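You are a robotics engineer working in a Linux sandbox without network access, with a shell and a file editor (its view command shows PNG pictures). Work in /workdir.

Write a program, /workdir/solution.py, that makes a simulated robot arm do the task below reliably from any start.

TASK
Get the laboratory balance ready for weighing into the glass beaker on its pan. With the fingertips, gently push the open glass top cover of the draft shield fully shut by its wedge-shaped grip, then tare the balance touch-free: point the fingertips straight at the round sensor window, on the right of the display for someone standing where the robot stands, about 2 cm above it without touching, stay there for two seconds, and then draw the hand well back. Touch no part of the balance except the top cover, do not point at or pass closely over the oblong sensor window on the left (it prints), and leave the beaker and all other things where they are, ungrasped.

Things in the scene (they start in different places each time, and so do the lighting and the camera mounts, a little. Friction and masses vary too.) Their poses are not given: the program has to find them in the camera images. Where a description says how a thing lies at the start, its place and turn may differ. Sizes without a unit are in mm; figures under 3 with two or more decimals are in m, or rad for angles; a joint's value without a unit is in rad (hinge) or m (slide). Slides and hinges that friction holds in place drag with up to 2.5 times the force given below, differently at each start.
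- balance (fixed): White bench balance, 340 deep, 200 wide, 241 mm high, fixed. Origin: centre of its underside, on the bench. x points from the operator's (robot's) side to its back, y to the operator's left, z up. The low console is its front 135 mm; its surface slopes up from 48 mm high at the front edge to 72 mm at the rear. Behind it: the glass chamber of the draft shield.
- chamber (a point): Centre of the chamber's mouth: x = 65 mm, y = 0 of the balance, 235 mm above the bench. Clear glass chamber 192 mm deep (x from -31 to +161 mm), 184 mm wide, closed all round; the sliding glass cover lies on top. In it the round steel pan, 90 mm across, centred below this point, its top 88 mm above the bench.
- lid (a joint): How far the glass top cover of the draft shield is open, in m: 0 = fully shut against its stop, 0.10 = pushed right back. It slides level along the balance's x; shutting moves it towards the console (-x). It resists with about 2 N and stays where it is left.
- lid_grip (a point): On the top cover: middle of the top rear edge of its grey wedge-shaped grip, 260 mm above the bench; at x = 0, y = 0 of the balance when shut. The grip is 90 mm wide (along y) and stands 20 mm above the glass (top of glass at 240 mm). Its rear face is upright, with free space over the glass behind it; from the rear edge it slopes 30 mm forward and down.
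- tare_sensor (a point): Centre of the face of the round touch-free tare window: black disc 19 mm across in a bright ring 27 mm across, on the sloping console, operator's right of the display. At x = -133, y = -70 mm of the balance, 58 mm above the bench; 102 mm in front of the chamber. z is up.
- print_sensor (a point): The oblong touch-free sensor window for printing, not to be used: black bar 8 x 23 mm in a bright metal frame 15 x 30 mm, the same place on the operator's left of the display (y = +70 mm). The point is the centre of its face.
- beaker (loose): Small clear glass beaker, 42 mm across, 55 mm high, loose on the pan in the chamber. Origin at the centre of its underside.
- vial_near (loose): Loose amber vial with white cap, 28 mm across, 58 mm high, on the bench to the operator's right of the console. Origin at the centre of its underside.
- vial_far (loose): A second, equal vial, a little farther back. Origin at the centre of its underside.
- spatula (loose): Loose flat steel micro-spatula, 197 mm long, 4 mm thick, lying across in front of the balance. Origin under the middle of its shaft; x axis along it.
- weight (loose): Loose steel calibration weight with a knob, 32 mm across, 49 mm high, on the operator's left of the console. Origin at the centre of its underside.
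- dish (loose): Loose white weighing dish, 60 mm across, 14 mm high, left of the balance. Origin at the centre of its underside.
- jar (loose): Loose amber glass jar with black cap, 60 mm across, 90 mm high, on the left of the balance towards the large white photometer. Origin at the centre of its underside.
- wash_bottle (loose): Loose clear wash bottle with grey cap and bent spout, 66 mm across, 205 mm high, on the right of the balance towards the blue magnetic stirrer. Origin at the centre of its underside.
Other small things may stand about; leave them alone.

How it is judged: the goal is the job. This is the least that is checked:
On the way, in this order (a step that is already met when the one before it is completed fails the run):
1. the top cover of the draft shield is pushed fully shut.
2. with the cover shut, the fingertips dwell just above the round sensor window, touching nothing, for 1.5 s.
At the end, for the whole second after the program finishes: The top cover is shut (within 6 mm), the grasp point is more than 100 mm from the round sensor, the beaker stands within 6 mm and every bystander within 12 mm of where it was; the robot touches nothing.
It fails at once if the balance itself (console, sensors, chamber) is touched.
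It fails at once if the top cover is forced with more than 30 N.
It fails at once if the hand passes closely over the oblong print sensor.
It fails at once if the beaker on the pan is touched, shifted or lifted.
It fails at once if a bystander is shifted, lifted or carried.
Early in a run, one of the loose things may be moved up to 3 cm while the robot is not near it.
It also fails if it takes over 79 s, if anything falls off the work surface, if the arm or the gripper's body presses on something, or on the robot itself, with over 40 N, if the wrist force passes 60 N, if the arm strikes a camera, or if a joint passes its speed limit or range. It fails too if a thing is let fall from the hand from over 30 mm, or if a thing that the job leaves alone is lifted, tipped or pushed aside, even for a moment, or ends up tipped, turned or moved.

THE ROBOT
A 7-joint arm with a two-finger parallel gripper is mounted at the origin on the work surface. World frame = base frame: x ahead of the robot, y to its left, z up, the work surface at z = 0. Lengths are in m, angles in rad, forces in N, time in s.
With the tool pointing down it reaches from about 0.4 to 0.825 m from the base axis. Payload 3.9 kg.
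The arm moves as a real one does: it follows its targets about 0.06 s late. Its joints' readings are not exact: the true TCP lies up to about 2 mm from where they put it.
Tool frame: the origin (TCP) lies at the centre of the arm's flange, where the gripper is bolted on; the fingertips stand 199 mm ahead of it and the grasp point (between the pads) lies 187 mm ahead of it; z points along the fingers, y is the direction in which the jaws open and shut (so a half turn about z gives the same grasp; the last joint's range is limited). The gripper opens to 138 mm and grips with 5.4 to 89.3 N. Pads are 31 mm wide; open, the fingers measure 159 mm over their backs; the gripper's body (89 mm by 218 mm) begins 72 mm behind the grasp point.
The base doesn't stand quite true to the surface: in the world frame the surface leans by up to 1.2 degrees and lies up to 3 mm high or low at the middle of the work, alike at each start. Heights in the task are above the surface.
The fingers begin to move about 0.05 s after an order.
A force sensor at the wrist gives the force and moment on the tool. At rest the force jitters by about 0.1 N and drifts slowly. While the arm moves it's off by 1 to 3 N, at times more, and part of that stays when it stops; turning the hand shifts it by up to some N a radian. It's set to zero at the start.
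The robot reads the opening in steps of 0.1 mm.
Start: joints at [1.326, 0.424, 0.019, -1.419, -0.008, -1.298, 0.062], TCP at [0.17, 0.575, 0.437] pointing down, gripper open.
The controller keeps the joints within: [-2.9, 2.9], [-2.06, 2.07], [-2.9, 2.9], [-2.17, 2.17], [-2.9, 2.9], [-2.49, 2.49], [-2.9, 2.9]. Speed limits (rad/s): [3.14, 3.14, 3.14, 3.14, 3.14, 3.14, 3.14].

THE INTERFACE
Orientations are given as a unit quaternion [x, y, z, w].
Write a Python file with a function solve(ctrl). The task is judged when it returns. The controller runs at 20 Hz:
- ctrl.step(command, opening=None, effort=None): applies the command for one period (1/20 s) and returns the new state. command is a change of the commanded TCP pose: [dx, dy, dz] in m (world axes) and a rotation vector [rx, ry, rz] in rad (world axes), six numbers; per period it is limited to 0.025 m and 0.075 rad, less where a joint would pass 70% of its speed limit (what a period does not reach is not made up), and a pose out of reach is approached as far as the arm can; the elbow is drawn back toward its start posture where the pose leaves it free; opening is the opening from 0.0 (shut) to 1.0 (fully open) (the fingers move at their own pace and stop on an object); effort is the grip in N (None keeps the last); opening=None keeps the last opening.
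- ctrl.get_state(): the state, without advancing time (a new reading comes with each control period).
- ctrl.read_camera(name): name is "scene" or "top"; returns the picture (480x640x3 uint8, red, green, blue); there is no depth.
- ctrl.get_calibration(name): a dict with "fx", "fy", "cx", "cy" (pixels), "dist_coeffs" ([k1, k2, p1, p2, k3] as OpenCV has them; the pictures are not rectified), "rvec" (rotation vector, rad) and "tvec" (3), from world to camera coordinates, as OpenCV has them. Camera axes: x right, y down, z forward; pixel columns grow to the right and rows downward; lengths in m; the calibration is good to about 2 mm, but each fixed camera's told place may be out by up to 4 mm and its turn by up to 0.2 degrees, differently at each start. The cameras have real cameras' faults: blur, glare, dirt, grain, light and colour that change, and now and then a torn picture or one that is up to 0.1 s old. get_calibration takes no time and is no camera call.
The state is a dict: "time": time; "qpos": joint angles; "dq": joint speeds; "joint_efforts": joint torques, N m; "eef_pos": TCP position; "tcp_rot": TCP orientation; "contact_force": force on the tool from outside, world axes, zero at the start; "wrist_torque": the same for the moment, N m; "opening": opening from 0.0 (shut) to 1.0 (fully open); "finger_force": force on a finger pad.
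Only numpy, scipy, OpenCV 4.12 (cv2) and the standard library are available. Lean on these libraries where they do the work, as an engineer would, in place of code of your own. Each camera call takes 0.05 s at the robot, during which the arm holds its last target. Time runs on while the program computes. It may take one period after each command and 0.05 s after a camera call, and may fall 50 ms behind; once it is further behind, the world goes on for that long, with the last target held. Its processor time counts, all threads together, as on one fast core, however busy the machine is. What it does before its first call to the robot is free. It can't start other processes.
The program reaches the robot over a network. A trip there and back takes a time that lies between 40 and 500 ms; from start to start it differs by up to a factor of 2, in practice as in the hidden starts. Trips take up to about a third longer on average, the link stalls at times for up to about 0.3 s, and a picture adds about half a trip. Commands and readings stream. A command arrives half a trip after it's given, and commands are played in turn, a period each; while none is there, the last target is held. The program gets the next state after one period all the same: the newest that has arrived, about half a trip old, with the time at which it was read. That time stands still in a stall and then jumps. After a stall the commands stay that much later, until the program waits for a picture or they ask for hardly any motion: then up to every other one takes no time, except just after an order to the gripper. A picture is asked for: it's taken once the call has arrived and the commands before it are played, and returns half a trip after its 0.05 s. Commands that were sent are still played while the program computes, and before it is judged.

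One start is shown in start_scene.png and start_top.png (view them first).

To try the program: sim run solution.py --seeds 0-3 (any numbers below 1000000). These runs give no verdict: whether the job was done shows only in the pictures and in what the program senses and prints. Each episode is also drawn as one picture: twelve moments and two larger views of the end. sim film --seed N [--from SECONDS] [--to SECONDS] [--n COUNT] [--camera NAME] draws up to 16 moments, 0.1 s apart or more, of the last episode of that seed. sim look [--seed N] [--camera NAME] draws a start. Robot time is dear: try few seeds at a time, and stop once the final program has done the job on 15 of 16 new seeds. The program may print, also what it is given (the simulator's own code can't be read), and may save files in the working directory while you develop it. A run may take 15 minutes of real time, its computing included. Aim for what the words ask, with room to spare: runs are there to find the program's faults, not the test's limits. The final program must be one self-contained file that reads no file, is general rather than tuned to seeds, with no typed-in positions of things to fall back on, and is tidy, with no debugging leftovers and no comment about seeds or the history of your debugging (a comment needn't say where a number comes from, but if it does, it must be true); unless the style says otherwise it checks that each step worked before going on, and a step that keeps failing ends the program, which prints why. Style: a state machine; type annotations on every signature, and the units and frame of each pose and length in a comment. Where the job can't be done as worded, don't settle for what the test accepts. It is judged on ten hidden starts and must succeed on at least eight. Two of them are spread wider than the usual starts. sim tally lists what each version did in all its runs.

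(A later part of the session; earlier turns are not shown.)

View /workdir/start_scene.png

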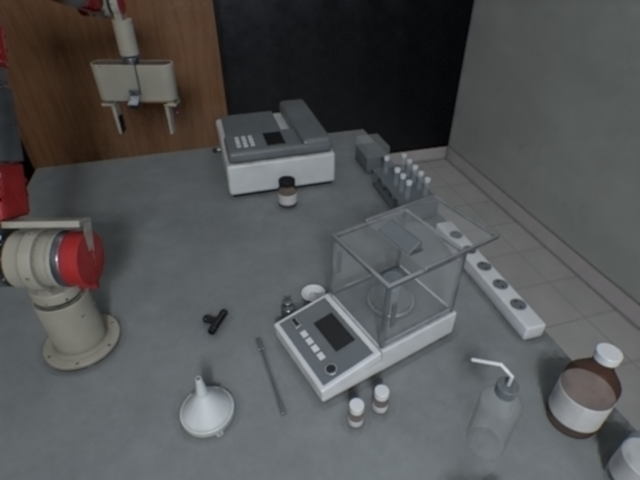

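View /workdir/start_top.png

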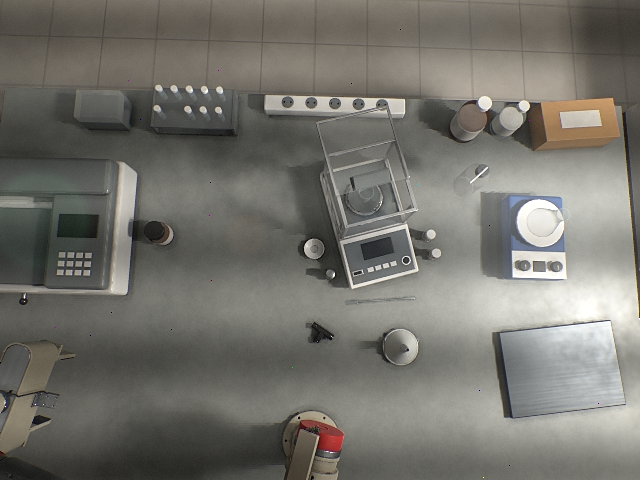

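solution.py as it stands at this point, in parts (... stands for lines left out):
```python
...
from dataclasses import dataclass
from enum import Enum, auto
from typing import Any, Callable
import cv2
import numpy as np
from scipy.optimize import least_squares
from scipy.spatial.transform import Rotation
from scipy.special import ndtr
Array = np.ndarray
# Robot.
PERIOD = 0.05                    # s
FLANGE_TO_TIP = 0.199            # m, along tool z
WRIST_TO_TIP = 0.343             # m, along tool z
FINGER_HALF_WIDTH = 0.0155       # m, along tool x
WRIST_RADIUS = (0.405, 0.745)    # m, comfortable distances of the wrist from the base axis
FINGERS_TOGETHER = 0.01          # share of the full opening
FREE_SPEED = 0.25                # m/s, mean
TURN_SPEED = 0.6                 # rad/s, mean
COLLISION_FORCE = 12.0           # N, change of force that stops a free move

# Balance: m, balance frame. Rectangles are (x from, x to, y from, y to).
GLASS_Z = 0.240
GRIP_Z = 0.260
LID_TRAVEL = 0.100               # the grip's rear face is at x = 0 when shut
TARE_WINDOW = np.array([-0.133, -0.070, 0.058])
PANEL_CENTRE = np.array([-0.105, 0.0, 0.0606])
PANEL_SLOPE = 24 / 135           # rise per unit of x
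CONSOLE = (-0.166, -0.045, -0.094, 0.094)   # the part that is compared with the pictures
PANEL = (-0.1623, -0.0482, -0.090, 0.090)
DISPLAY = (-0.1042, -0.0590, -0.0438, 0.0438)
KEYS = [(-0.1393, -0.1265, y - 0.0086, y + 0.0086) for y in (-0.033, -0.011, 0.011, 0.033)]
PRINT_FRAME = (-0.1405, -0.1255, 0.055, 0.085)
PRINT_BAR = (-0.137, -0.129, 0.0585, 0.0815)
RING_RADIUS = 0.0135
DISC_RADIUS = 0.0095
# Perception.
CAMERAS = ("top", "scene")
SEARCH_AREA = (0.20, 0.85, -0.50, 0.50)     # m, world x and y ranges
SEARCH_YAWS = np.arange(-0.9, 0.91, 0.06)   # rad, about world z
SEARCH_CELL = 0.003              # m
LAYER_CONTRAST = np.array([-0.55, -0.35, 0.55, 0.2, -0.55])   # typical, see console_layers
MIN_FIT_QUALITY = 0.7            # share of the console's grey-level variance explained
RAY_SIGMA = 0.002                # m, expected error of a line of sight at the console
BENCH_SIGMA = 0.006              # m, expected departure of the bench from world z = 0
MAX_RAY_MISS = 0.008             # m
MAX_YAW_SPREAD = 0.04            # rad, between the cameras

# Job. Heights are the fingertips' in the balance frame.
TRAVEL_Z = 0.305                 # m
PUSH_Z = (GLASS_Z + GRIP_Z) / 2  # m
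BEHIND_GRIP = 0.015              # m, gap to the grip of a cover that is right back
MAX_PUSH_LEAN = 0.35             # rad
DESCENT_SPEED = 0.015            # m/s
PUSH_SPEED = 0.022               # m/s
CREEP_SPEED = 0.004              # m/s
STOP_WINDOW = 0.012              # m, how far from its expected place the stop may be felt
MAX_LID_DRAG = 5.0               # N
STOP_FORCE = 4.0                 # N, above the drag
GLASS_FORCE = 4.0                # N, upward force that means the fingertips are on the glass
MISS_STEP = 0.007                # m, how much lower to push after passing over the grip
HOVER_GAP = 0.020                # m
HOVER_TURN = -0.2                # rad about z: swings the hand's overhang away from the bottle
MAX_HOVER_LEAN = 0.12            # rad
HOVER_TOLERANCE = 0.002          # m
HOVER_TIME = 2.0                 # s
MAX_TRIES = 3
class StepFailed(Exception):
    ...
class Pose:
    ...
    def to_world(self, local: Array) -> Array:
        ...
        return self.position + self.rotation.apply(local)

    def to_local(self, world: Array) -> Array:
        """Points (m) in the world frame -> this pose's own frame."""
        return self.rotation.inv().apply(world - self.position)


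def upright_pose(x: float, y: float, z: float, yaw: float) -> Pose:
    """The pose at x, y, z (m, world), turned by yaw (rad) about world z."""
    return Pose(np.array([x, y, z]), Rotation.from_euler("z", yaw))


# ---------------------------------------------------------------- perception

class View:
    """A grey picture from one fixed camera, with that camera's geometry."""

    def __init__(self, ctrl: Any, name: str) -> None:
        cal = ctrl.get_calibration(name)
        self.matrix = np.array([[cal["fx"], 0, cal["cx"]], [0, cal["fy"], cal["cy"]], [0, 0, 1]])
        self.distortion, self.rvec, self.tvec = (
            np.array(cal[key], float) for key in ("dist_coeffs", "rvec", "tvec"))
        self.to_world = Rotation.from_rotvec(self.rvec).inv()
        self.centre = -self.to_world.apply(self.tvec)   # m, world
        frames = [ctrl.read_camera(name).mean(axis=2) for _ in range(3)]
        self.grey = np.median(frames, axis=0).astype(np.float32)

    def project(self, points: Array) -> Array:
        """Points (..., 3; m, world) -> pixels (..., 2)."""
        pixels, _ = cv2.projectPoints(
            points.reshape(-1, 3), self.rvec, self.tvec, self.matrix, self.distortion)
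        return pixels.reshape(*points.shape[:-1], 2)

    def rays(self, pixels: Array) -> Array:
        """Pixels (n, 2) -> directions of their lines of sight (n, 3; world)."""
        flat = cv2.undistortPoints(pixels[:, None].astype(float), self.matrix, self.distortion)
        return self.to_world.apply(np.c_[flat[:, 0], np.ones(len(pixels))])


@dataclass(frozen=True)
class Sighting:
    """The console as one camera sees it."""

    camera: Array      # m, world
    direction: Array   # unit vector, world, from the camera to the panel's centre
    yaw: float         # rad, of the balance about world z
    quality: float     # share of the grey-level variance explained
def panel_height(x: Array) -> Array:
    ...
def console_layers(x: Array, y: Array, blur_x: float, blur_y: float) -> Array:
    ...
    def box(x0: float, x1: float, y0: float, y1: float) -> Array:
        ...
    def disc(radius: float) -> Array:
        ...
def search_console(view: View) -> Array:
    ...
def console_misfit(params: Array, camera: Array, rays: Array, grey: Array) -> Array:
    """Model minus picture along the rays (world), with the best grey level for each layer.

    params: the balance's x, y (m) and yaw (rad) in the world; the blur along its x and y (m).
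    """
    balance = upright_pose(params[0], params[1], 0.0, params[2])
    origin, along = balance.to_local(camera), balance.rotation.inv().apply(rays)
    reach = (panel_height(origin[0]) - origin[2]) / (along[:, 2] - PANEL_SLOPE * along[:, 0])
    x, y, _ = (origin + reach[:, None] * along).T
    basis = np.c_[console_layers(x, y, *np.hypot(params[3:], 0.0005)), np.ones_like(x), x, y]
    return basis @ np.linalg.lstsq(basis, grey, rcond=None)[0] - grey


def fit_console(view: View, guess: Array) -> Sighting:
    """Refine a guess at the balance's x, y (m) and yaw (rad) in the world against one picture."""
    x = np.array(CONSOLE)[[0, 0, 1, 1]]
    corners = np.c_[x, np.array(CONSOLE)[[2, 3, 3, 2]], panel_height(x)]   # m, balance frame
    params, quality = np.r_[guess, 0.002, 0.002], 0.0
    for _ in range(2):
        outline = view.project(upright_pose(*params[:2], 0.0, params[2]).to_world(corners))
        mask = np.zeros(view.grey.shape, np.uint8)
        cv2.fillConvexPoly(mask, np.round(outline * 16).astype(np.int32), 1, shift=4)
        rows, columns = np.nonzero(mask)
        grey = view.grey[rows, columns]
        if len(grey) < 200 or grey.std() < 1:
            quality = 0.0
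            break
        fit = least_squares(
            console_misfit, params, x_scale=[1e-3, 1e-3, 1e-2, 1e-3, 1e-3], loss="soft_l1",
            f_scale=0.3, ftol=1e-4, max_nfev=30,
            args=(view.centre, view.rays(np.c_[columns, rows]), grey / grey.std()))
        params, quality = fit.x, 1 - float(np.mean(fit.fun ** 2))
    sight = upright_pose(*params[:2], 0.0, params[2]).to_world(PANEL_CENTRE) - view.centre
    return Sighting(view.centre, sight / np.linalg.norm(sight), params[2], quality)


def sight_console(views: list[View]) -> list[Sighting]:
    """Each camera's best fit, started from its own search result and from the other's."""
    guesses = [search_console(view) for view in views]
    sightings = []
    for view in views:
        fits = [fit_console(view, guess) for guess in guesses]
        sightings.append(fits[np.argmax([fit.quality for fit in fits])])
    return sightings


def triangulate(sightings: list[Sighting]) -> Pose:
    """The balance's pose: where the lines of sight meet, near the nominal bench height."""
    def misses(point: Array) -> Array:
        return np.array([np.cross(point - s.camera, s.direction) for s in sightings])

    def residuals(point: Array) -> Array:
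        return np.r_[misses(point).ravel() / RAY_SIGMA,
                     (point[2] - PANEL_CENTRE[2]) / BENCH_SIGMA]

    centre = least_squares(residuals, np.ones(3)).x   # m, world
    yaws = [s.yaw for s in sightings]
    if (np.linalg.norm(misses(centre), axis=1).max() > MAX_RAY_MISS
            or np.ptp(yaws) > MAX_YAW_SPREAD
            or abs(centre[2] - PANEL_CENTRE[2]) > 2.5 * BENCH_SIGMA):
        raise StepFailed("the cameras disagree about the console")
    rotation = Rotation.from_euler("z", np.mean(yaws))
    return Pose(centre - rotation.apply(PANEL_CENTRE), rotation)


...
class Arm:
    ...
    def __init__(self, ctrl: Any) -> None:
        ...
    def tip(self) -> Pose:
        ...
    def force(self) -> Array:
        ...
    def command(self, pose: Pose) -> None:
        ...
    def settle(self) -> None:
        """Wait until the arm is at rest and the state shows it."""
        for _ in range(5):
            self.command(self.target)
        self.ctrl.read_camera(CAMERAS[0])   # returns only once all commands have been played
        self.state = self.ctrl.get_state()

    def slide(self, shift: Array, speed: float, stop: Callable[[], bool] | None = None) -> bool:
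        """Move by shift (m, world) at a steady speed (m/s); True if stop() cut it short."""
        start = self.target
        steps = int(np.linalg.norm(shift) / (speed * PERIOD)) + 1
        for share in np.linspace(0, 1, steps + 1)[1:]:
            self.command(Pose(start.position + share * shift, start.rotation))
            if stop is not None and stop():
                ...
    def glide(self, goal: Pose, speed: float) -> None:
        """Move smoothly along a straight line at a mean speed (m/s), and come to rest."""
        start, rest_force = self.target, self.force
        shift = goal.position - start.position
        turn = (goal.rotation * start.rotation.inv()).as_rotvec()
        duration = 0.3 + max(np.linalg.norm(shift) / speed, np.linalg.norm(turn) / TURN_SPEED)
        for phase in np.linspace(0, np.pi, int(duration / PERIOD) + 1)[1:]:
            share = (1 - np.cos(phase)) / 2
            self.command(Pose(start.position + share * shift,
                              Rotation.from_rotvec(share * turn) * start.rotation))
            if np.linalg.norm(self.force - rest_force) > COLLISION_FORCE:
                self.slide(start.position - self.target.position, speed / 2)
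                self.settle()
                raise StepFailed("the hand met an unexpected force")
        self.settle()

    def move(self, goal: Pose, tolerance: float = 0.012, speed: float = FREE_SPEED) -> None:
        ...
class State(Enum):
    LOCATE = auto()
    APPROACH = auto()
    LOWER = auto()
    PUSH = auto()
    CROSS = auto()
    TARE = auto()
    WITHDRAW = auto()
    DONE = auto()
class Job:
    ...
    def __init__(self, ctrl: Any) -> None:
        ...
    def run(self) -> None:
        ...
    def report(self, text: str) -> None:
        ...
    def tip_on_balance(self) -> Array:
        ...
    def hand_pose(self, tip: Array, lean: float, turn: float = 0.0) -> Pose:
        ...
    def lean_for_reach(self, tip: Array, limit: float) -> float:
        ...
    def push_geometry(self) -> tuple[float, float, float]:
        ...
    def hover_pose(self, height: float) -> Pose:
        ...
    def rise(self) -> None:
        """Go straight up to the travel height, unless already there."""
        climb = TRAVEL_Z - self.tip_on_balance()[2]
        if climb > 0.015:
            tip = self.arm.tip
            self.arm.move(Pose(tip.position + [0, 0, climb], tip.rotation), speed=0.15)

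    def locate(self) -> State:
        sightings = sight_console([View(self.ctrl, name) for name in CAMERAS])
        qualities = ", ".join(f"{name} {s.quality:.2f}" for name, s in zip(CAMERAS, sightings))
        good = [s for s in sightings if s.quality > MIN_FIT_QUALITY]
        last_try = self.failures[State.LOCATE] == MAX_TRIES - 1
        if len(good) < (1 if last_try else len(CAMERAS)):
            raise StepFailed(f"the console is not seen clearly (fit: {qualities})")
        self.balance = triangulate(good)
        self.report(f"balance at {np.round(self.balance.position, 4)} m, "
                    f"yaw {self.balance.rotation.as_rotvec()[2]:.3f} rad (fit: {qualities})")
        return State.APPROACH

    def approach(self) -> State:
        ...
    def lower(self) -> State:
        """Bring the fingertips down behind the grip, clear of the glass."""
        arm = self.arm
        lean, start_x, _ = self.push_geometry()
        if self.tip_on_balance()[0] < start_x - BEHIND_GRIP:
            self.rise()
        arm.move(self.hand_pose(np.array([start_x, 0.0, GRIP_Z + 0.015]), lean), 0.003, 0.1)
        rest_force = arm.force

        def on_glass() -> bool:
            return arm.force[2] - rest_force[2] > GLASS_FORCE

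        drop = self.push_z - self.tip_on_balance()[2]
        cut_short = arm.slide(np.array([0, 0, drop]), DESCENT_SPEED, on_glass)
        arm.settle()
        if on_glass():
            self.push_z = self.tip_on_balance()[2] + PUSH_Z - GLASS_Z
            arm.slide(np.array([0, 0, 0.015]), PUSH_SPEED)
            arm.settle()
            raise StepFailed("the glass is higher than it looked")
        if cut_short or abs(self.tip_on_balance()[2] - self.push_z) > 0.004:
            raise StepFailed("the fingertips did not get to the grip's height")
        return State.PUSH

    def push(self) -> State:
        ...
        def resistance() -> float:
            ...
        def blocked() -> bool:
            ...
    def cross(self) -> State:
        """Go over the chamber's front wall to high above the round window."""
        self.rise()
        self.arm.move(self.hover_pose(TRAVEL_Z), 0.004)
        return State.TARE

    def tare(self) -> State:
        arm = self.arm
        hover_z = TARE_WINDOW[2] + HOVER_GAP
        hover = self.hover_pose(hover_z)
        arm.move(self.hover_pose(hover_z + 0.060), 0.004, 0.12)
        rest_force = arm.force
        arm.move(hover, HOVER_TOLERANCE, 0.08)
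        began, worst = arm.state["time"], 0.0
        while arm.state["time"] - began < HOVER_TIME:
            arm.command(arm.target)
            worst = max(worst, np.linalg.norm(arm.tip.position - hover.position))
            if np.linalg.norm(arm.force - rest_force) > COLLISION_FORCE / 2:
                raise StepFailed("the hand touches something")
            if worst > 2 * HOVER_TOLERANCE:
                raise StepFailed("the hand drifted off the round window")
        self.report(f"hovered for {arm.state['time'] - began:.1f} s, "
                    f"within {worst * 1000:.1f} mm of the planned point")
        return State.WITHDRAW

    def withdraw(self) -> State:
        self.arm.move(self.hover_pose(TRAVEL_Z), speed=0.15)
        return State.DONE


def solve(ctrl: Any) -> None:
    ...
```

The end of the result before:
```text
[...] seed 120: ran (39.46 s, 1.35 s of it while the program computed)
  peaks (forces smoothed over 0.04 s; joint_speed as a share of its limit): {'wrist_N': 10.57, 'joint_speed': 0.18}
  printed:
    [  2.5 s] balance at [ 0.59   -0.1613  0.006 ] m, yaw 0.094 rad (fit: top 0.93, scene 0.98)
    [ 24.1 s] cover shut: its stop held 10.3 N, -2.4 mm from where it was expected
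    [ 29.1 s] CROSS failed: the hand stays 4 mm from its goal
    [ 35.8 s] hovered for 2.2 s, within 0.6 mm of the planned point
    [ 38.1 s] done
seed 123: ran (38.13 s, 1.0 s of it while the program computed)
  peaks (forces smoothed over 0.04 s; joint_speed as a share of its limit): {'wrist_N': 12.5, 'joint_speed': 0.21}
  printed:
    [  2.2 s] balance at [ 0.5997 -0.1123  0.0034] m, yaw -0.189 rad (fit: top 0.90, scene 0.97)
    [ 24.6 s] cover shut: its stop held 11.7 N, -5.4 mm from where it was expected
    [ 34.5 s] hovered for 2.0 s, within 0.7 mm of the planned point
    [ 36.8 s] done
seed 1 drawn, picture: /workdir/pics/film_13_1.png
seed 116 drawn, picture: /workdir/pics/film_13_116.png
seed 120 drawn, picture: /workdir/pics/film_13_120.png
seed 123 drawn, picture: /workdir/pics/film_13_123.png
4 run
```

```bash
cd /workdir; cat > dev.py <<'E'
import sys; sys.path.insert(0,'/workdir')
import pickle,numpy as np,solution as S
class W:
    def __init__(s,c): s.c=c;s.L=[];s.P=[];s.job=None
    def get_state(s): return s.c.get_state()
    def get_calibration(s,n): return s.c.get_calibration(n)
    def read_camera(s,n):
        i=s.c.read_camera(n);s.P.append((n,i));s.L.append(dict(s.c.get_state(),cmd=None));return i
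    def step(s,c,**k):
        r=s.c.step(c,**k);s.L.append(dict(r,cmd=c));return r
def solve(ctrl):
    w=W(ctrl);j=S.Job(w);j.run()
    k=int(abs(ctrl.get_calibration('top')['tvec'][0])*1e7);print('KEY',k)
    pickle.dump(dict(log=w.L,cal={n:ctrl.get_calibration(n) for n in S.CAMERAS},img={n:[i for m,i in w.P[:6] if m==n] for n in S.CAMERAS},last=w.P[-1],bal=(j.balance.position,j.balance.rotation.as_rotvec()[2]),push_z=j.push_z),open(f'data/r_{k}.pkl','wb'))
E
sim film --seed 116 --from 6 --to 11 --n 12; sim run dev.py --seeds 116,120
```

View /workdir/pics/film_13_116.png

View /workdir/pics/film_13_120.png

```text
picture: /workdir/pics/part_0_116.png
seed 116: ran (42.6 s, 1.19 s of it while the program computed)
  peaks (forces smoothed over 0.04 s; joint_speed as a share of its limit): {'wrist_N': 10.61, 'joint_speed': 0.31}
  printed:
    [  2.5 s] balance at [ 0.6365  0.1157 -0.0058] m, yaw 0.273 rad (fit: top 0.97, scene 0.96)
    [  9.7 s] APPROACH failed: the hand met an unexpected force
    [ 28.9 s] cover shut: its stop held 10.8 N, -2.7 mm from where it was expected
    [ 38.9 s] hovered for 2.0 s, within 0.6 mm of the planned point
    [ 41.2 s] done
    KEY 242442
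seed 120: ran (37.82 s, 1.21 s of it while the program computed)
  peaks (forces smoothed over 0.04 s; joint_speed as a share of its limit): {'wrist_N': 10.45, 'joint_speed': 0.18}
  printed:
    [  2.4 s] balance at [ 0.59   -0.1613  0.006 ] m, yaw 0.094 rad (fit: top 0.93, scene 0.98)
    [ 24.0 s] cover shut: its stop held 10.3 N, -2.4 mm from where it was expected
    [ 34.1 s] hovered for 2.0 s, within 0.2 mm of the planned point
    [ 36.5 s] done
    KEY 7934
seed 116 drawn, picture: /workdir/pics/film_15_116.png
seed 120 drawn, picture: /workdir/pics/film_15_120.png
2 run
```

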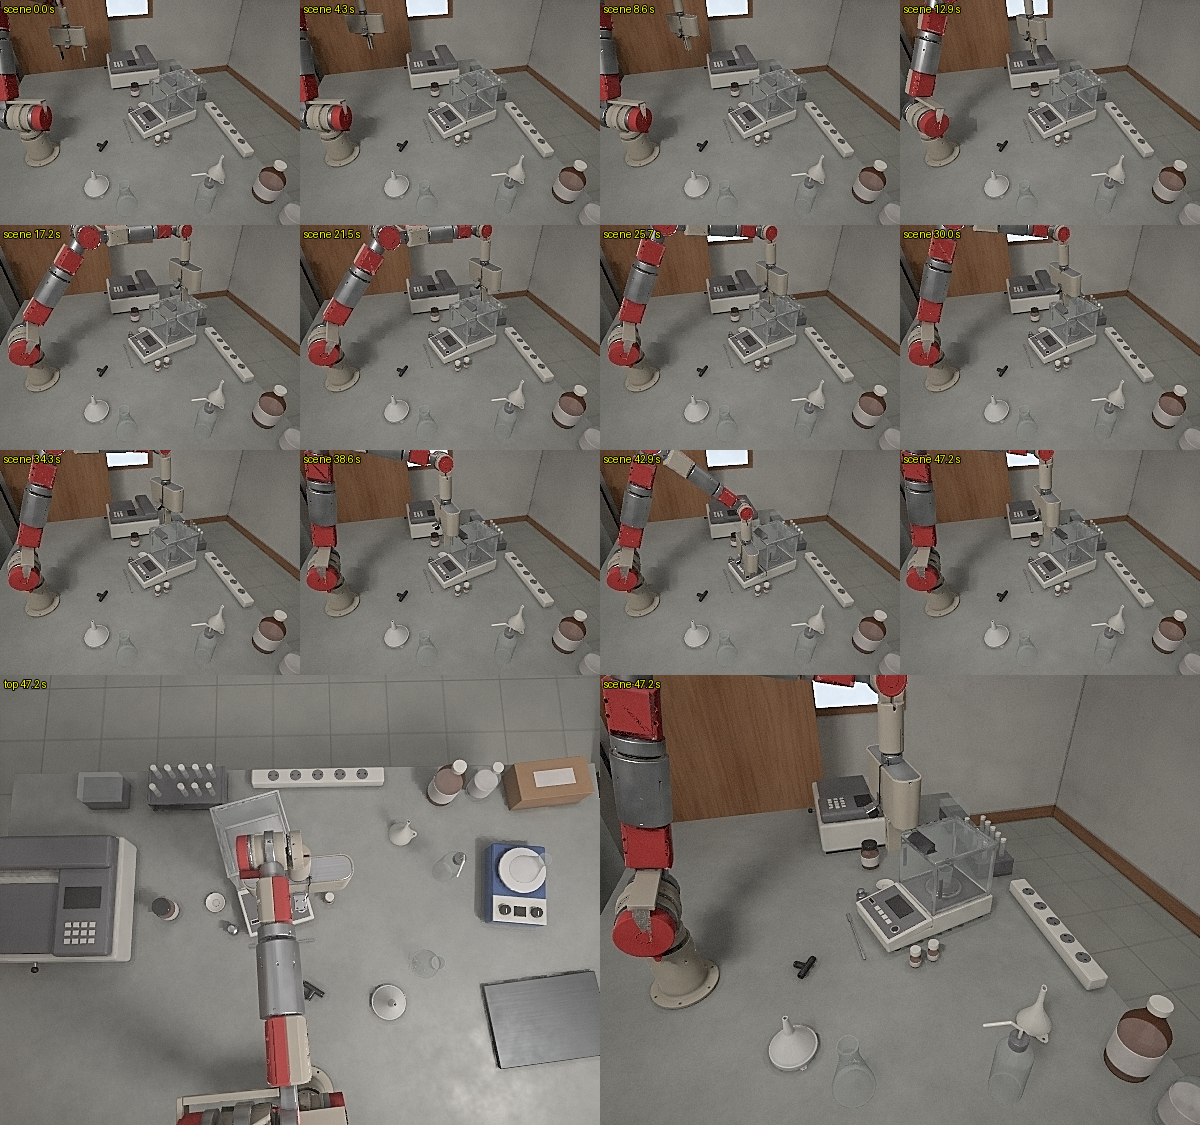

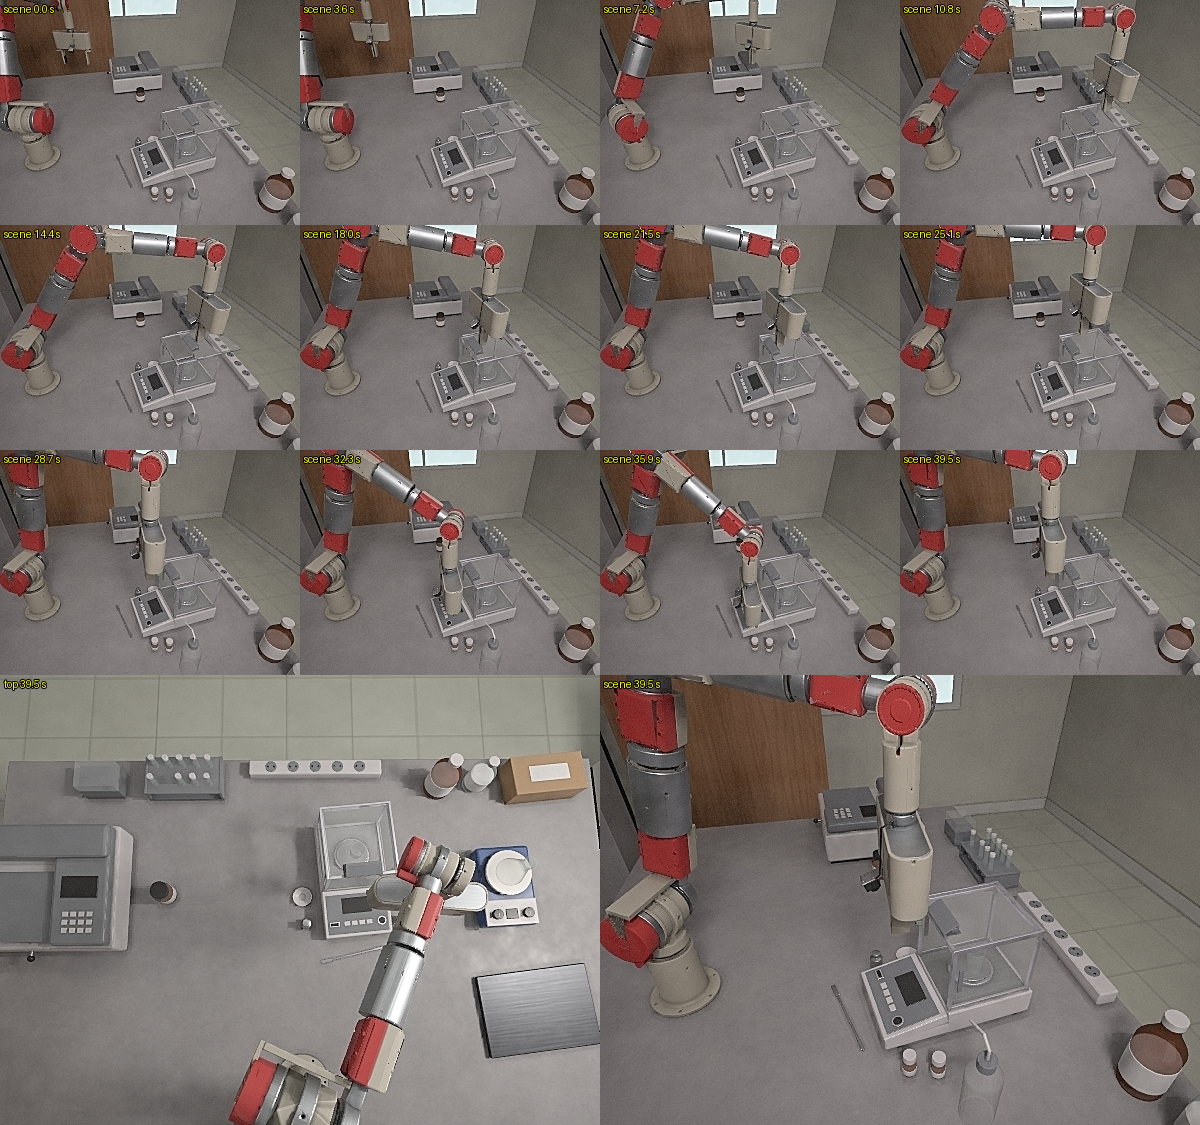

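```bash
cd /workdir; cat > an3.py <<'E'
import pickle,numpy as np,sys
from scipy.spatial.transform import Rotation as Rot
np.set_printoptions(precision=1,suppress=True,linewidth=170)
d=pickle.load(open(f'data/r_{sys.argv[1]}.pkl','rb'));o,yaw=d['bal'];B=Rot.from_euler('z',yaw)
t0,t1,k=map(float,sys.argv[2:5])
for i,s in enumerate(d['log']):
    if t0<=s['time']<=t1 and (i%k==0 or s['cmd'] is None):
        tip=B.inv().apply(s['eef_pos']+Rot.from_quat(s['tcp_rot']).apply([0,0,.199])-o)
        print('%.2f'%s['time'],tip*1e3,B.inv().apply(s['contact_force']),None if s['cmd'] is None else s['cmd'][:3]*1e3,'q3 %.3f'%s['qpos'][2])
E
python3 an3.py 242442 4 10 2; echo; python3 an3.py 242442 15 29 8; echo; python3 an3.py 7934 25 33 3
```

```text
4.23 [-325.5  568.7  311. ] [ 0.2 -0.2 -0.2] None q3 0.033
4.29 [-325.5  568.7  311.1] [ 0.3 -0.2 -0.2] [ 0.6 -0.3 -0. ] q3 0.033
4.39 [-325.5  568.7  311.2] [ 0.  -0.1 -0.3] [ 3.1 -1.3 -0. ] q3 0.033
4.49 [-324.7  568.2  311.4] [-0.   0.  -0.5] [ 5.5 -2.4 -0. ] q3 0.033
4.58 [-323.1  567.1  311.9] [ 0.3 -0.4 -0.7] [ 7.8 -3.4 -0.1] q3 0.033
4.67 [-318.8  564.6  313. ] [-4.7  1.9  0.3] [ 9.8 -4.2 -0.1] q3 0.029
4.78 [-300.4  552.   313.7] [-0.2 -0.1  0.6] [11.6 -5.  -0.1] q3 0.015
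4.88 [-282.7  536.3  312.5] [ 0.7 -0.8  0.2] [13.  -5.6 -0.1] q3 0.002
4.97 [-264.6  521.3  312.1] [ 0.2  0.5 -1.5] [14.1 -6.1 -0.1] q3 -0.010
5.08 [-241.   501.2  312.6] [ 1.  -0.5 -1.1] [14.8 -6.4 -0.1] q3 -0.026
5.18 [-218.9  479.5  312.5] [ 0.3 -0.1 -0.6] [15.1 -6.5 -0.1] q3 -0.040
5.28 [-194.3  458.9  312. ] [ 0.4 -0.9 -0.6] [15.  -6.4 -0.1] q3 -0.053
5.39 [-165.7  437.2  312. ] [-0.5 -0.1 -0.1] [14.5 -6.2 -0.1] q3 -0.065
5.48 [-141.1  418.8  311.8] [ 0.3 -0.8 -0.3] [13.5 -5.8 -0.1] q3 -0.073
5.48 [-141.1  418.8  311.8] [ 0.3 -0.8 -0.3] [12.3 -5.2 -0.1] q3 -0.073
5.48 [-141.1  418.8  311.8] [ 0.3 -0.8 -0.3] [10.7 -4.5 -0.1] q3 -0.073
5.78 [-99.6 383.  311.7] [-1.3  1.5  0.2] [ 8.8 -3.7 -0.1] q3 -0.087
5.88 [-101.5  394.4  311.4] [-8.2  8.8 -1. ] [ 6.6 -2.8 -0.1] q3 -0.080
5.99 [-68.2 368.2 310.2] [ 1.1 -2.5 -1.3] [-5.8  2.4  0. ] q3 -0.083
6.08 [-49.1 345.4 310.7] [ 2.5 -2.7  0.4] [-5.8  2.4  0. ] q3 -0.094
6.17 [-35.6 336.3 310. ] [ 2.  -2.4  0.2] [-5.8  2.4  0. ] q3 -0.085
6.28 [-22.3 329.7 309.2] [0.3 0.1 1.6] [-5.8  2.4  0. ] q3 -0.080
6.39 [-22.9 322.9 310.7] [-0.7 -7.2  3.8] [-5.8  2.4  0. ] q3 -0.090
6.47 [-35.  341.  307.5] [ 0.6 -4.8 -0.5] [-5.8  2.4  0. ] q3 -0.074
6.58 [-52.5 366.9 306. ] [-2.9  5.5 -1. ] [-5.8  2.4  0. ] q3 -0.060
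6.69 [-62.7 368.6 307.6] [-0.8 -1.1  0.8] [-5.8  2.4  0. ] q3 -0.059
6.79 [-68.2 367.7 308.5] [ 1.3 -1.2 -0.1] [-5.8  2.4  0. ] q3 -0.059
6.89 [-77.4 373.7 309.1] [ 0.7 -2.6  0.3] [-5.8  2.4  0. ] q3 -0.057
6.99 [-89.6 386.  308.9] [-0.2 -0.2 -0.1] [-5.8  2.4  0. ] q3 -0.051
7.08 [-99.8 395.  309.1] [-0.1 -0.1 -0.8] [-5.8  2.4  0. ] q3 -0.047
7.19 [-111.   403.8  309.3] [-0.1  0.2 -0.4] [-5.8  2.4  0. ] q3 -0.044
7.29 [-120.2  410.4  309.4] [ 0.2 -0.5 -0.2] [-5.8  2.4  0. ] q3 -0.040
7.38 [-128.2  415.9  309.4] [-0.6 -0.5 -0.4] [-5.8  2.4  0. ] q3 -0.037
7.49 [-137.2  421.8  309.5] [-0.4 -0.8 -0.4] [-5.8  2.4  0. ] q3 -0.033
7.58 [-143.7  425.8  309.6] [ 1.2 -2.  -0.8] [-5.8  2.4  0. ] q3 -0.030
7.68 [-155.7  436.1  309.7] [-0.4  0.1  0.5] [-5.8  2.4  0. ] q3 -0.025
7.79 [-167.3  445.6  309.7] [ 0.   0.2 -0.1] [-5.8  2.4  0. ] q3 -0.020
7.89 [-177.3  453.5  309.8] [ 0.5 -0.7  0.2] [-5.8  2.4  0. ] q3 -0.016
7.98 [-186.7  460.9  309.9] [ 0.  -0.5  0.5] [-5.8  2.4  0. ] q3 -0.012
8.06 [-194.2  466.8  310. ] [-0.  -0.3 -0.4] [-5.8  2.4  0. ] q3 -0.009
8.18 [-206.6  476.4  310.1] [ 0.3 -0.1 -0.5] [-5.8  2.4  0. ] q3 -0.004
8.28 [-216.5  484.1  310.2] [ 0.2 -0.7 -0.5] [-5.8  2.4  0. ] q3 0.000
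8.38 [-226.4  491.7  310.3] [-0.1 -0.5 -0.5] [-5.8  2.4  0. ] q3 0.004
8.48 [-236.2  499.3  310.3] [ 0.2 -1.1 -0.4] [-5.8  2.4  0. ] q3 0.009
8.57 [-245.2  506.3  310.4] [ 0.2 -0.5  0.2] [-5.8  2.4  0. ] q3 0.012
8.67 [-254.2  513.3  310.5] [-0.2 -0.7 -0.1] [-5.8  2.4  0. ] q3 0.016
8.79 [-266.4  523.1  310.6] [-0.6 -1.1  0.7] [-5.8  2.4  0. ] q3 0.022
8.89 [-276.1  530.9  310.7] [-0.1 -0.4 -0.5] [-5.8  2.4  0. ] q3 0.026
8.99 [-285.9  538.7  310.7] [0.3 0.  0.5] [-5.8  2.4  0. ] q3 0.030
9.07 [-294.4  544.5  310.7] [0.6 0.3 0.2] [0. 0. 0.] q3 0.033
9.19 [-306.5  552.5  310.6] [ 0.1 -0.8 -0.7] [0. 0. 0.] q3 0.038
9.69 [-323.   565.6  311.8] [ 0.4 -1.  -0.3] None q3 0.041
9.77 [-323.2  566.3  311.7] [ 0.7 -0.8  0.2] [0. 0. 0.] q3 0.041
9.89 [-327.4  569.6  311. ] [-0.6  0.1 -0.6] [0. 0. 0.] q3 0.047

15.30 [132.5   0.8 288. ] [ 0.1 -0.9 -0.6] [-0.   0.1 -2.4] q3 0.042
15.90 [131.2   0.1 275. ] [-0.1 -0.5 -0.2] None q3 0.055
16.30 [131.1   0.2 271.7] [-0.2 -0.5 -0.3] [ 0.   0.  -0.7] q3 0.060
16.70 [131.2   0.2 265.9] [ 0.  -0.6 -0.1] [ 0.   0.  -0.7] q3 0.068
17.09 [131.2   0.2 260.1] [ 0.1 -0.3  0.2] [ 0.   0.  -0.7] q3 0.074
17.51 [131.2   0.2 254.1] [-0.1 -0.6 -0.3] [ 0.   0.  -0.7] q3 0.079
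18.09 [131.2   0.1 251. ] [-1.2  0.   3.5] None q3 0.086
18.49 [129.6   0.1 251.1] [ 1.6 -0.3  4.8] [-1.1 -0.3  0. ] q3 0.086
18.90 [119.6   0.2 250.9] [ 1.6 -0.8  5.4] [-1.1 -0.3  0. ] q3 0.086
19.28 [111.3   0.3 250.9] [ 1.5 -1.9  5. ] [-1.1 -0.3  0. ] q3 0.086
19.70 [101.7   0.3 250.8] [ 1.4 -1.6  5.6] [-1.1 -0.3  0. ] q3 0.082
20.08 [ 93.1   0.3 250.8] [ 1.1 -1.2  5.1] [-1.1 -0.3  0. ] q3 0.079
20.49 [ 84.    0.3 250.7] [ 1.6 -1.5  5.4] [-1.1 -0.3  0. ] q3 0.075
20.90 [ 74.9   0.3 250.7] [ 1.5 -1.1  5.1] [-1.1 -0.3  0. ] q3 0.071
21.29 [ 66.5   0.7 250.7] [ 4.7 -0.2  4.6] [-1.1 -0.3  0. ] q3 0.068
21.69 [ 57.7   0.4 250.7] [4.7 0.1 3.9] [-1.1 -0.3  0. ] q3 0.064
22.09 [ 48.7   0.2 250.6] [ 3.1 -0.5  4.7] [-1.1 -0.3  0. ] q3 0.059
22.48 [ 40.4   0.2 250.5] [ 4.  -0.3  4.3] [-1.1 -0.3  0. ] q3 0.055
22.90 [ 30.9   0.2 250.3] [ 4.4 -0.1  7.9] [-0.2 -0.1  0. ] q3 0.050
23.28 [ 28.    0.2 250.4] [ 4.  -0.3  5.1] [-0.2 -0.1  0. ] q3 0.049
23.69 [ 26.6   0.2 250.4] [ 5.1 -0.5  4.7] [-0.2 -0.1  0. ] q3 0.048
24.08 [ 24.7   0.2 250.4] [ 4.2 -0.3  4.6] [-0.2 -0.1  0. ] q3 0.047
24.50 [ 23.    0.2 250.4] [ 4.1 -0.4  5.1] [-0.2 -0.1  0. ] q3 0.046
24.88 [ 21.8   0.2 250.4] [ 5.2 -0.3  5.1] [-0.2 -0.1  0. ] q3 0.045
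25.29 [ 19.8   0.2 250.3] [ 3.  -0.4  6. ] [-0.2 -0.1  0. ] q3 0.044
25.68 [ 18.2   0.2 250.3] [ 4.8 -0.6  6.3] [-0.2 -0.1  0. ] q3 0.043
26.10 [ 16.6   0.2 250.3] [ 4.5 -0.4  5.3] [-0.2 -0.1  0. ] q3 0.042
26.50 [ 15.2   0.2 250.3] [ 5.4 -0.4  4.9] [-0.2 -0.1  0. ] q3 0.041
26.88 [ 14.    0.2 250.3] [ 5.6 -0.5  5. ] [-0.2 -0.1  0. ] q3 0.040
27.30 [ 13.8   0.1 250.4] [ 8.8 -0.7  3.5] [0. 0. 0.] q3 0.039
27.76 [ 13.8   0.1 250.4] [ 9.6 -1.1  3.1] None q3 0.039
27.91 [ 13.8   0.  250.4] [ 9.7 -1.1  3.1] [1.  0.3 0. ] q3 0.039
28.28 [ 13.8   0.  250.4] [ 2.8 -0.1  1.2] [1.  0.3 0. ] q3 0.039
28.71 [ 23.4   0.1 250.3] [-1.4  0.2  5.2] [0. 0. 0.] q3 0.044
28.93 [ 23.4   0.1 250.3] [-1.9  0.3  5.8] None q3 0.045

25.13 [ 23.9  -0.5 304.9] [ 0.4 -0.2 -0.4] None q3 0.059
25.18 [ 23.9  -0.6 305. ] [ 0.5 -0.1 -0.3] [-1.  -0.6  0. ] q3 0.059
25.33 [ 23.7  -0.7 305.7] [ 0.9 -0.2 -1.3] [-6.8 -3.8  0. ] q3 0.059
25.48 [ 12.9  -2.5 307.7] [ 0.6 -0.2  0.3] [-10.9  -6.1   0. ] q3 0.051
25.63 [-11.7 -12.6 307.6] [ 1.9 -0.4 -0.4] [-12.4  -6.9   0. ] q3 0.031
25.77 [-45.6 -28.8 308.5] [0.8 0.4 0.1] [-10.9  -6.1   0. ] q3 0.002
25.93 [-88.7 -50.  309.1] [-0.3  1.  -0.3] [-6.8 -3.8  0. ] q3 -0.032
26.09 [-124.9  -68.6  309.3] [-1.2 -0.5  0.2] [-1.  -0.6  0. ] q3 -0.065
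26.23 [-135.3  -72.3  307.5] [-0.8 -0.7 -0.3] [0. 0. 0.] q3 -0.072
26.56 [-129.1  -67.2  305.6] [ 0.3  0.6 -0.3] None q3 -0.060
26.70 [-132.7  -72.2  305.6] [-0.1 -1.   0.5] [-0.6 -0.9 -0.2] q3 -0.060
26.85 [-133.9  -71.7  305.4] [ 0.8 -0.3 -0.4] [-0.2 -0.2 -0. ] q3 -0.060
26.99 [-136.3  -72.2  305. ] [ 0.5 -0.  -0.1] [0. 0. 0.] q3 -0.060
27.50 [-137.6  -73.6  304.8] [ 0.4 -0.1 -0.6] None q3 -0.057
27.66 [-137.4  -73.5  304.8] [ 0.5 -0.  -0.5] [0.8 1.1 0. ] q3 -0.057
27.82 [-136.4  -72.4  304.7] [-0.2 -0.8 -0.9] [0.2 0.3 0. ] q3 -0.054
27.94 [-133.7  -69.6  304.6] [ 0.4 -0.1 -0.3] [0. 0. 0.] q3 -0.049
28.30 [-132.3  -68.5  304. ] [ 0.3 -0.1 -0.8] None q3 -0.045
28.46 [-132.5  -68.7  304. ] [ 0.1 -0.1 -0.8] [-0.  -0.  -1.9] q3 -0.045
28.59 [-132.3  -69.2  302.6] [ 0.3 -0.4 -0.6] [-0.  -0.  -3.9] q3 -0.044
28.74 [-132.6  -69.3  295.9] [-0.1 -0.9 -0.8] [-0.  -0.  -5.7] q3 -0.043
28.89 [-132.6  -69.4  282.8] [ 0.3 -0.6  0.3] [-0.  -0.1 -7. ] q3 -0.043
29.05 [-132.5  -69.6  261.9] [ 0.2 -0.5 -0.2] [-0.1 -0.1 -7.8] q3 -0.043
29.19 [-132.5  -69.9  240.9] [ 1.  -0.4  0.3] [-0.1 -0.1 -7.9] q3 -0.043
29.34 [-132.4  -70.   217.3] [ 0.4 -0.6 -0.7] [-0.  -0.1 -7.3] q3 -0.043
29.48 [-132.3  -70.   196.5] [-0.1 -0.5 -1.1] [-0.  -0.1 -6.2] q3 -0.044
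29.65 [-132.5  -70.3  172.1] [-0.1 -0.2 -0.5] [-0.  -0.  -4.6] q3 -0.045
29.80 [-132.9  -70.8  155.2] [-0.2 -0.4 -0.4] [-0.  -0.  -2.6] q3 -0.047
29.93 [-133.1  -70.9  144.8] [ 0.3 -0.2 -0.8] [-0.  -0.  -0.4] q3 -0.049
30.09 [-133.2  -70.8  139. ] [ 0.1 -0.1 -1. ] [0. 0. 0.] q3 -0.050
30.43 [-133.   -70.8  138.8] [ 0.  -0.3 -0.5] None q3 -0.050
30.58 [-133.   -70.8  138.8] [ 0.1 -0.3 -0.4] [ 0.   0.  -1.7] q3 -0.050
30.74 [-133.   -70.8  136.5] [ 0.1 -0.6 -0.4] [ 0.   0.  -3.3] q3 -0.050
30.87 [-133.1  -70.7  130.1] [ 0.6 -0.1 -0.3] [ 0.   0.  -4.3] q3 -0.050
31.04 [-133.2  -70.7  117.3] [ 0.2 -0.5  0. ] [ 0.   0.  -4.5] q3 -0.050
31.17 [-133.4  -70.5  105.9] [-0.2  0.3 -0. ] [ 0.   0.  -3.8] q3 -0.050
31.34 [-133.5  -70.4   91. ] [ 0.  -0.3 -0.5] [ 0.   0.  -2.3] q3 -0.050
31.48 [-133.6  -70.3   82.3] [ 0.5 -0.4 -0.3] [ 0.   0.  -0.3] q3 -0.050
31.63 [-133.7  -70.5   78.1] [ 0.1 -0.3 -1. ] [0. 0. 0.] q3 -0.050
32.10 [-133.1  -70.    77.9] [ 0.1 -0.4 -0.6] None q3 -0.048
32.27 [-133.1  -70.    77.9] [ 0.2 -0.4 -0.4] [0. 0. 0.] q3 -0.048
32.42 [-133.1  -70.    77.9] [ 0.1 -0.3 -0.6] [0. 0. 0.] q3 -0.048
32.57 [-133.1  -70.    77.9] [ 0.2 -0.2 -0.7] [0. 0. 0.] q3 -0.048
32.73 [-133.   -69.8   77.9] [ 0.4 -0.2 -0.6] [0. 0. 0.] q3 -0.048
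32.88 [-133.   -69.8   77.9] [ 0.3 -0.1 -0.5] [0. 0. 0.] q3 -0.048
```

```bash
cd /workdir; python3 - <<'E'
s=open('solution.py').read()
def R(a,b):
    global s
    assert s.count(a)==1,a
    s=s.replace(a,b)
R("FREE_SPEED = 0.25                # m/s, mean","FREE_SPEED = 0.15                # m/s, mean")
R("COLLISION_FORCE = 12.0           # N, change of force that stops a free move",
"""COLLISION_FORCE = 12.0           # N, change of force that stops a free move
JOLT_TIME = 0.12                 # s, a force that is over by then is the hand's own inertia
STILL_TIME = 0.3                 # s
STILL_RANGE = 0.0008             # m, of the fingertips over STILL_TIME""")
R('''        for _ in range(5):
            self.command(self.target)
        self.ctrl.read_camera(CAMERAS[0])   # returns only once all commands have been played
        self.state = self.ctrl.get_state()
''','''        self.ctrl.read_camera(CAMERAS[0])   # returns only once all commands have been played
        self.state = self.ctrl.get_state()
        since, place = self.state["time"], self.tip.position
        for _ in range(40):
            self.command(self.target)
            if np.linalg.norm(self.tip.position - place) > STILL_RANGE:
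                since, place = self.state["time"], self.tip.position
            elif self.state["time"] - since > STILL_TIME:
                return
''')
R('''        duration = 0.3 + max(''','''        free_at = self.state["time"]
        duration = 0.6 + max(''')
R('''        for phase in np.linspace(0, np.pi, int(duration / PERIOD) + 1)[1:]:
            share = (1 - np.cos(phase)) / 2
''','''        for phase in np.linspace(0, 1, int(duration / PERIOD) + 1)[1:]:
            share = phase ** 3 * (10 - 15 * phase + 6 * phase ** 2)   # minimum jerk
''')
R('''        free_at = self.state["time"]
''','''        pressed_since = np.inf
''')
R('''            if np.linalg.norm(self.force - rest_force) > COLLISION_FORCE:
                self.slide(start.position - self.target.position, speed / 2)
                self.settle()
''','''            pressed = np.linalg.norm(self.force - rest_force) > COLLISION_FORCE
            pressed_since = min(pressed_since, self.state["time"]) if pressed else np.inf
            if self.state["time"] - pressed_since > JOLT_TIME:
                self.slide(-shift * min(share, 0.05 / np.linalg.norm(shift)), speed / 2)
                self.settle()
''')
R("self.arm.move(self.hover_pose(TRAVEL_Z), 0.004)","self.arm.move(self.hover_pose(TRAVEL_Z))")
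R(", tip.rotation), speed=0.15)",", tip.rotation))")
R("self.hover_pose(TRAVEL_Z), speed=0.15)","self.hover_pose(TRAVEL_Z))")
R("0.060), 0.004, 0.12)","0.060), 0.005, 0.1)")
R("HOVER_TOLERANCE, 0.08)","HOVER_TOLERANCE, 0.06)")
R("lean), 0.003, 0.1)","lean), 0.004, 0.1)")
open('solution.py','w').write(s)
E
cat > cal.tpl <<'E'
import sys; sys.path.insert(0,'/workdir')
import numpy as np,solution as S
from scipy.spatial.transform import Rotation as Rot
def solve(ctrl):
    a=S.Arm(ctrl);a.settle();a.target=a.tip;R=Rot.from_euler('x',np.pi)
    a.move(S.Pose(a.tip.position+[0,0,.07],a.tip.rotation));a.move(S.Pose(np.array([.45,.25,.32]),R),speed=.25)
    a.move(S.Pose(np.array([*PTS[0],.32]),R),speed=.25)
    for p in PTS:
        a.move(S.Pose(np.array([*p,.016]),R),.004,.2);f=a.force
        a.slide(np.array([0,0,-.03]),.004,lambda:a.force[2]-f[2]>2.5);a.settle()
        print(a.tip.position.round(4).tolist(),(a.force-f).round(1))
        a.slide(np.array([0,0,.02]),.03)
E
(echo "PTS=[(.44,-.12),(.6,-.12),(.77,-.12)]"; cat cal.tpl) > calA.py; (echo "PTS=[(.42,.18),(.6,.18),(.77,.16)]"; cat cal.tpl) > calB.py
sim run calA.py --seeds 5; sim run calB.py --seeds 120
```

```text
seed 5: ran (31.72 s)
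  peaks (forces smoothed over 0.04 s; joint_speed as a share of its limit): {'wrist_N': 9.22, 'joint_speed': 0.24}
  printed:
    [0.4401, -0.1198, 0.0039] [-0.2  0.9  9.6]
    [0.5999, -0.12, 0.0053] [-0.6  0.6  6.5]
    [0.7699, -0.1198, 0.0067] [-0.4  0.6  7.3]
seed 5 drawn, picture: /workdir/pics/film_16_5.png
1 run
seed 120: ran (32.38 s)
  peaks (forces smoothed over 0.04 s; joint_speed as a share of its limit): {'wrist_N': 11.69, 'joint_speed': 0.23}
  printed:
    [0.4198, 0.1797, 0.001] [-1.8 -0.8 11.7]
    [0.5999, 0.18, 0.0026] [-0.5  0.3  7. ]
    [0.7697, 0.1597, 0.0042] [-0.5  0.3  7.2]
seed 120 drawn, picture: /workdir/pics/film_17_120.png
1 run
```

```bash
cd /workdir; python3 - <<'E'
import numpy as np
P=np.array([[0.4401,-0.1198,0.0039],[0.5999,-0.12,0.0053],[0.7699,-0.1198,0.0067],[0.4198,0.1797,0.001],[0.5999,0.18,0.0026],[0.7697,0.1597,0.0042]])
A=np.c_[np.ones(6),P[:,:2]];c=np.linalg.lstsq(A,P[:,2],rcond=None)[0];print(c,A@c-P[:,2])
s=open('solution.py').read()
def R(a,b):
    global s
    assert s.count(a)==1,a
    s=s.replace(a,b)
def between(a,b,new):
    global s
    i=s.index(a);j=s.index(b,i);s=s[:i]+new+s[j:]
R("# Balance: m,",f"""# The bench's lean against the base, the same at every start; measured by touching the bench.
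BENCH_HEIGHT = {c[0]:.4f}           # m, world z of the surface at x = y = 0
BENCH_SLOPE = np.array([{c[1]:.4f}, {c[2]:.4f}])   # rise per unit of world x and y

# Balance: m,""")
between("RAY_SIGMA =","MAX_YAW_SPREAD","MAX_PLACE_SPREAD = 0.020         # m, between the cameras\n")
between("def upright_pose","\n\n# ------",'''def pose_on_bench(x: float, y: float, yaw: float) -> Pose:
    """The pose of a thing standing on the bench at x, y (m, world), turned by yaw (rad)."""
    lean = Rotation.from_rotvec([BENCH_SLOPE[1], -BENCH_SLOPE[0], 0.0])
    return Pose(np.array([x, y, BENCH_HEIGHT + BENCH_SLOPE @ [x, y]]),
                lean * Rotation.from_euler("z", yaw))
''')
between('    """The console as one camera','    quality: float','''    """The balance as one camera sees it."""

    place: Array       # x, y (m) and yaw (rad) in the world
''')
R("upright_pose(params[0], params[1], 0.0, params[2])","pose_on_bench(*params[:3])")
R("view.project(upright_pose(*params[:2], 0.0, params[2]).to_world(corners))","view.project(pose_on_bench(*params[:3]).to_world(corners))")
between("    sight = upright_pose","\n\ndef sight_console","    return Sighting(params[:3], quality)\n")
between("def triangulate","# -------","")
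R('''        good = [s for s in sightings if s.quality > MIN_FIT_QUALITY]''','''        places = np.array([s.place for s in sightings if s.quality > MIN_FIT_QUALITY])''')
R("if len(good) <","if len(places) <")
between("        self.balance = triangulate","        return State.APPROACH",'''        spread = np.ptp(places, axis=0)
        if np.linalg.norm(spread[:2]) > MAX_PLACE_SPREAD or spread[2] > MAX_YAW_SPREAD:
            raise StepFailed(f"the cameras disagree about the console (fit: {qualities})")
        x, y, yaw = places.mean(axis=0)
        self.balance = pose_on_bench(x, y, yaw)
        self.report(f"balance at ({x:.3f}, {y:.3f}) m, yaw {yaw:.2f} rad (fit: {qualities}; "
                    f"cameras {np.linalg.norm(spread[:2]) * 1000:.0f} mm apart)")
''')
R("GLASS_FORCE = 4.0 ","GLASS_FORCE = 3.0 ")
R('''        if on_glass():
            self.push_z''','''        if on_glass():
            self.push_z''')
R("higher than it looked","higher than expected")
open('solution.py','w').write(s)
E
cat > off.py <<'E'
import pickle,glob,time,numpy as np,solution as S
class C:
    def __init__(s,d): s.d=d;s.i=0
    def get_calibration(s,n): return s.d['cal'][n]
    def read_camera(s,n): s.i+=1;return s.d['img'][n][s.i%3]
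for f in sorted(glob.glob('data/[sr]*.pkl')):
    c=C(pickle.load(open(f,'rb')));g=S.sight_console([S.View(c,n) for n in S.CAMERAS])
    print(f,g[0].place.round(3),(g[1].place-g[0].place).round(4),[round(s.quality,2) for s in g])
E
python3 off.py; sim run solution.py --seeds 116,200,201,202
```

```text
[-0.0009476   0.00856448 -0.00901451] [ 1.56314110e-06 -2.80300737e-05  2.61286034e-05  2.78594039e-05
 -3.23821229e-05  4.86104827e-06]
data/r_242442.pkl [0.635 0.115 0.269] [ 0.0004 -0.0121 -0.0004] [0.97, 0.97]
data/r_7934.pkl [ 0.591 -0.163  0.094] [-0.0009  0.0027 -0.0035] [0.93, 0.98]
data/s0.pkl [ 0.556 -0.14  -0.291] [0.0022 0.0023 0.0014] [0.96, 0.96]
data/s1.pkl [0.528 0.177 0.269] [ 0.0036 -0.0045  0.0025] [0.94, 0.97]
data/s2.pkl [ 0.56  -0.121 -0.247] [-0.0042  0.001  -0.0024] [0.96, 0.98]
data/s3.pkl [0.59  0.036 0.051] [-0.0013  0.0012 -0.0015] [0.97, 0.96]
data/s4.pkl [ 0.57   0.116 -0.254] [-0.0011  0.0006 -0.0029] [0.95, 0.96]
data/s5.pkl [ 0.579  0.178 -0.131] [-0.0017  0.0001  0.0066] [0.97, 0.95]
data/s6.pkl [ 0.638  0.034 -0.072] [-0.0018  0.0039  0.0046] [0.94, 0.97]
data/s7.pkl [ 0.596  0.183 -0.163] [ 0.0017  0.0007 -0.0076] [0.96, 0.96]
seed 116: ran (41.98 s, 1.0 s of it while the program computed)
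  peaks (forces smoothed over 0.04 s; joint_speed as a share of its limit): {'wrist_N': 11.05, 'joint_speed': 0.18}
  printed:
    [  2.3 s] balance at (0.635, 0.109) m, yaw 0.27 rad (fit: top 0.97, scene 0.97; cameras 12 mm apart)
    [ 26.5 s] cover shut: its stop held 10.6 N, +0.8 mm from where it was expected
    [ 37.8 s] hovered for 2.0 s, within 0.6 mm of the planned point
    [ 40.5 s] done
seed 200: ran (41.56 s, 1.13 s of it while the program computed)
  peaks (forces smoothed over 0.04 s; joint_speed as a share of its limit): {'wrist_N': 12.65, 'joint_speed': 0.23}
  printed:
    [  2.2 s] balance at (0.600, 0.106) m, yaw -0.19 rad (fit: top 0.97, scene 0.97; cameras 7 mm apart)
    [ 26.6 s] cover shut: its stop held 11.5 N, -0.0 mm from where it was expected
    [ 37.3 s] hovered for 2.0 s, within 1.1 mm of the planned point
    [ 40.2 s] done
seed 201: ran (41.92 s, 1.26 s of it while the program computed)
  peaks (forces smoothed over 0.04 s; joint_speed as a share of its limit): {'wrist_N': 11.87, 'joint_speed': 0.19}
  printed:
    [  2.3 s] balance at (0.620, 0.124) m, yaw 0.05 rad (fit: top 0.96, scene 0.97; cameras 4 mm apart)
    [ 27.4 s] cover shut: its stop held 11.1 N, -3.3 mm from where it was expected
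    [ 37.9 s] hovered for 2.0 s, within 0.8 mm of the planned point
    [ 40.5 s] done
seed 202: ran (43.41 s, 1.26 s of it while the program computed)
  peaks (forces smoothed over 0.04 s; joint_speed as a share of its limit): {'wrist_N': 12.12, 'joint_speed': 0.15}
  printed:
    [  2.6 s] balance at (0.616, -0.084) m, yaw 0.11 rad (fit: top 0.95, scene 0.93; cameras 7 mm apart)
    [ 27.8 s] cover shut: its stop held 11.6 N, -0.4 mm from where it was expected
    [ 39.3 s] hovered for 2.0 s, within 0.9 mm of the planned point
    [ 42.0 s] done
seed 116 drawn, picture: /workdir/pics/film_21_116.png
seed 200 drawn, picture: /workdir/pics/film_21_200.png
seed 201 drawn, picture: /workdir/pics/film_21_201.png
seed 202 drawn, picture: /workdir/pics/film_21_202.png
4 run
```

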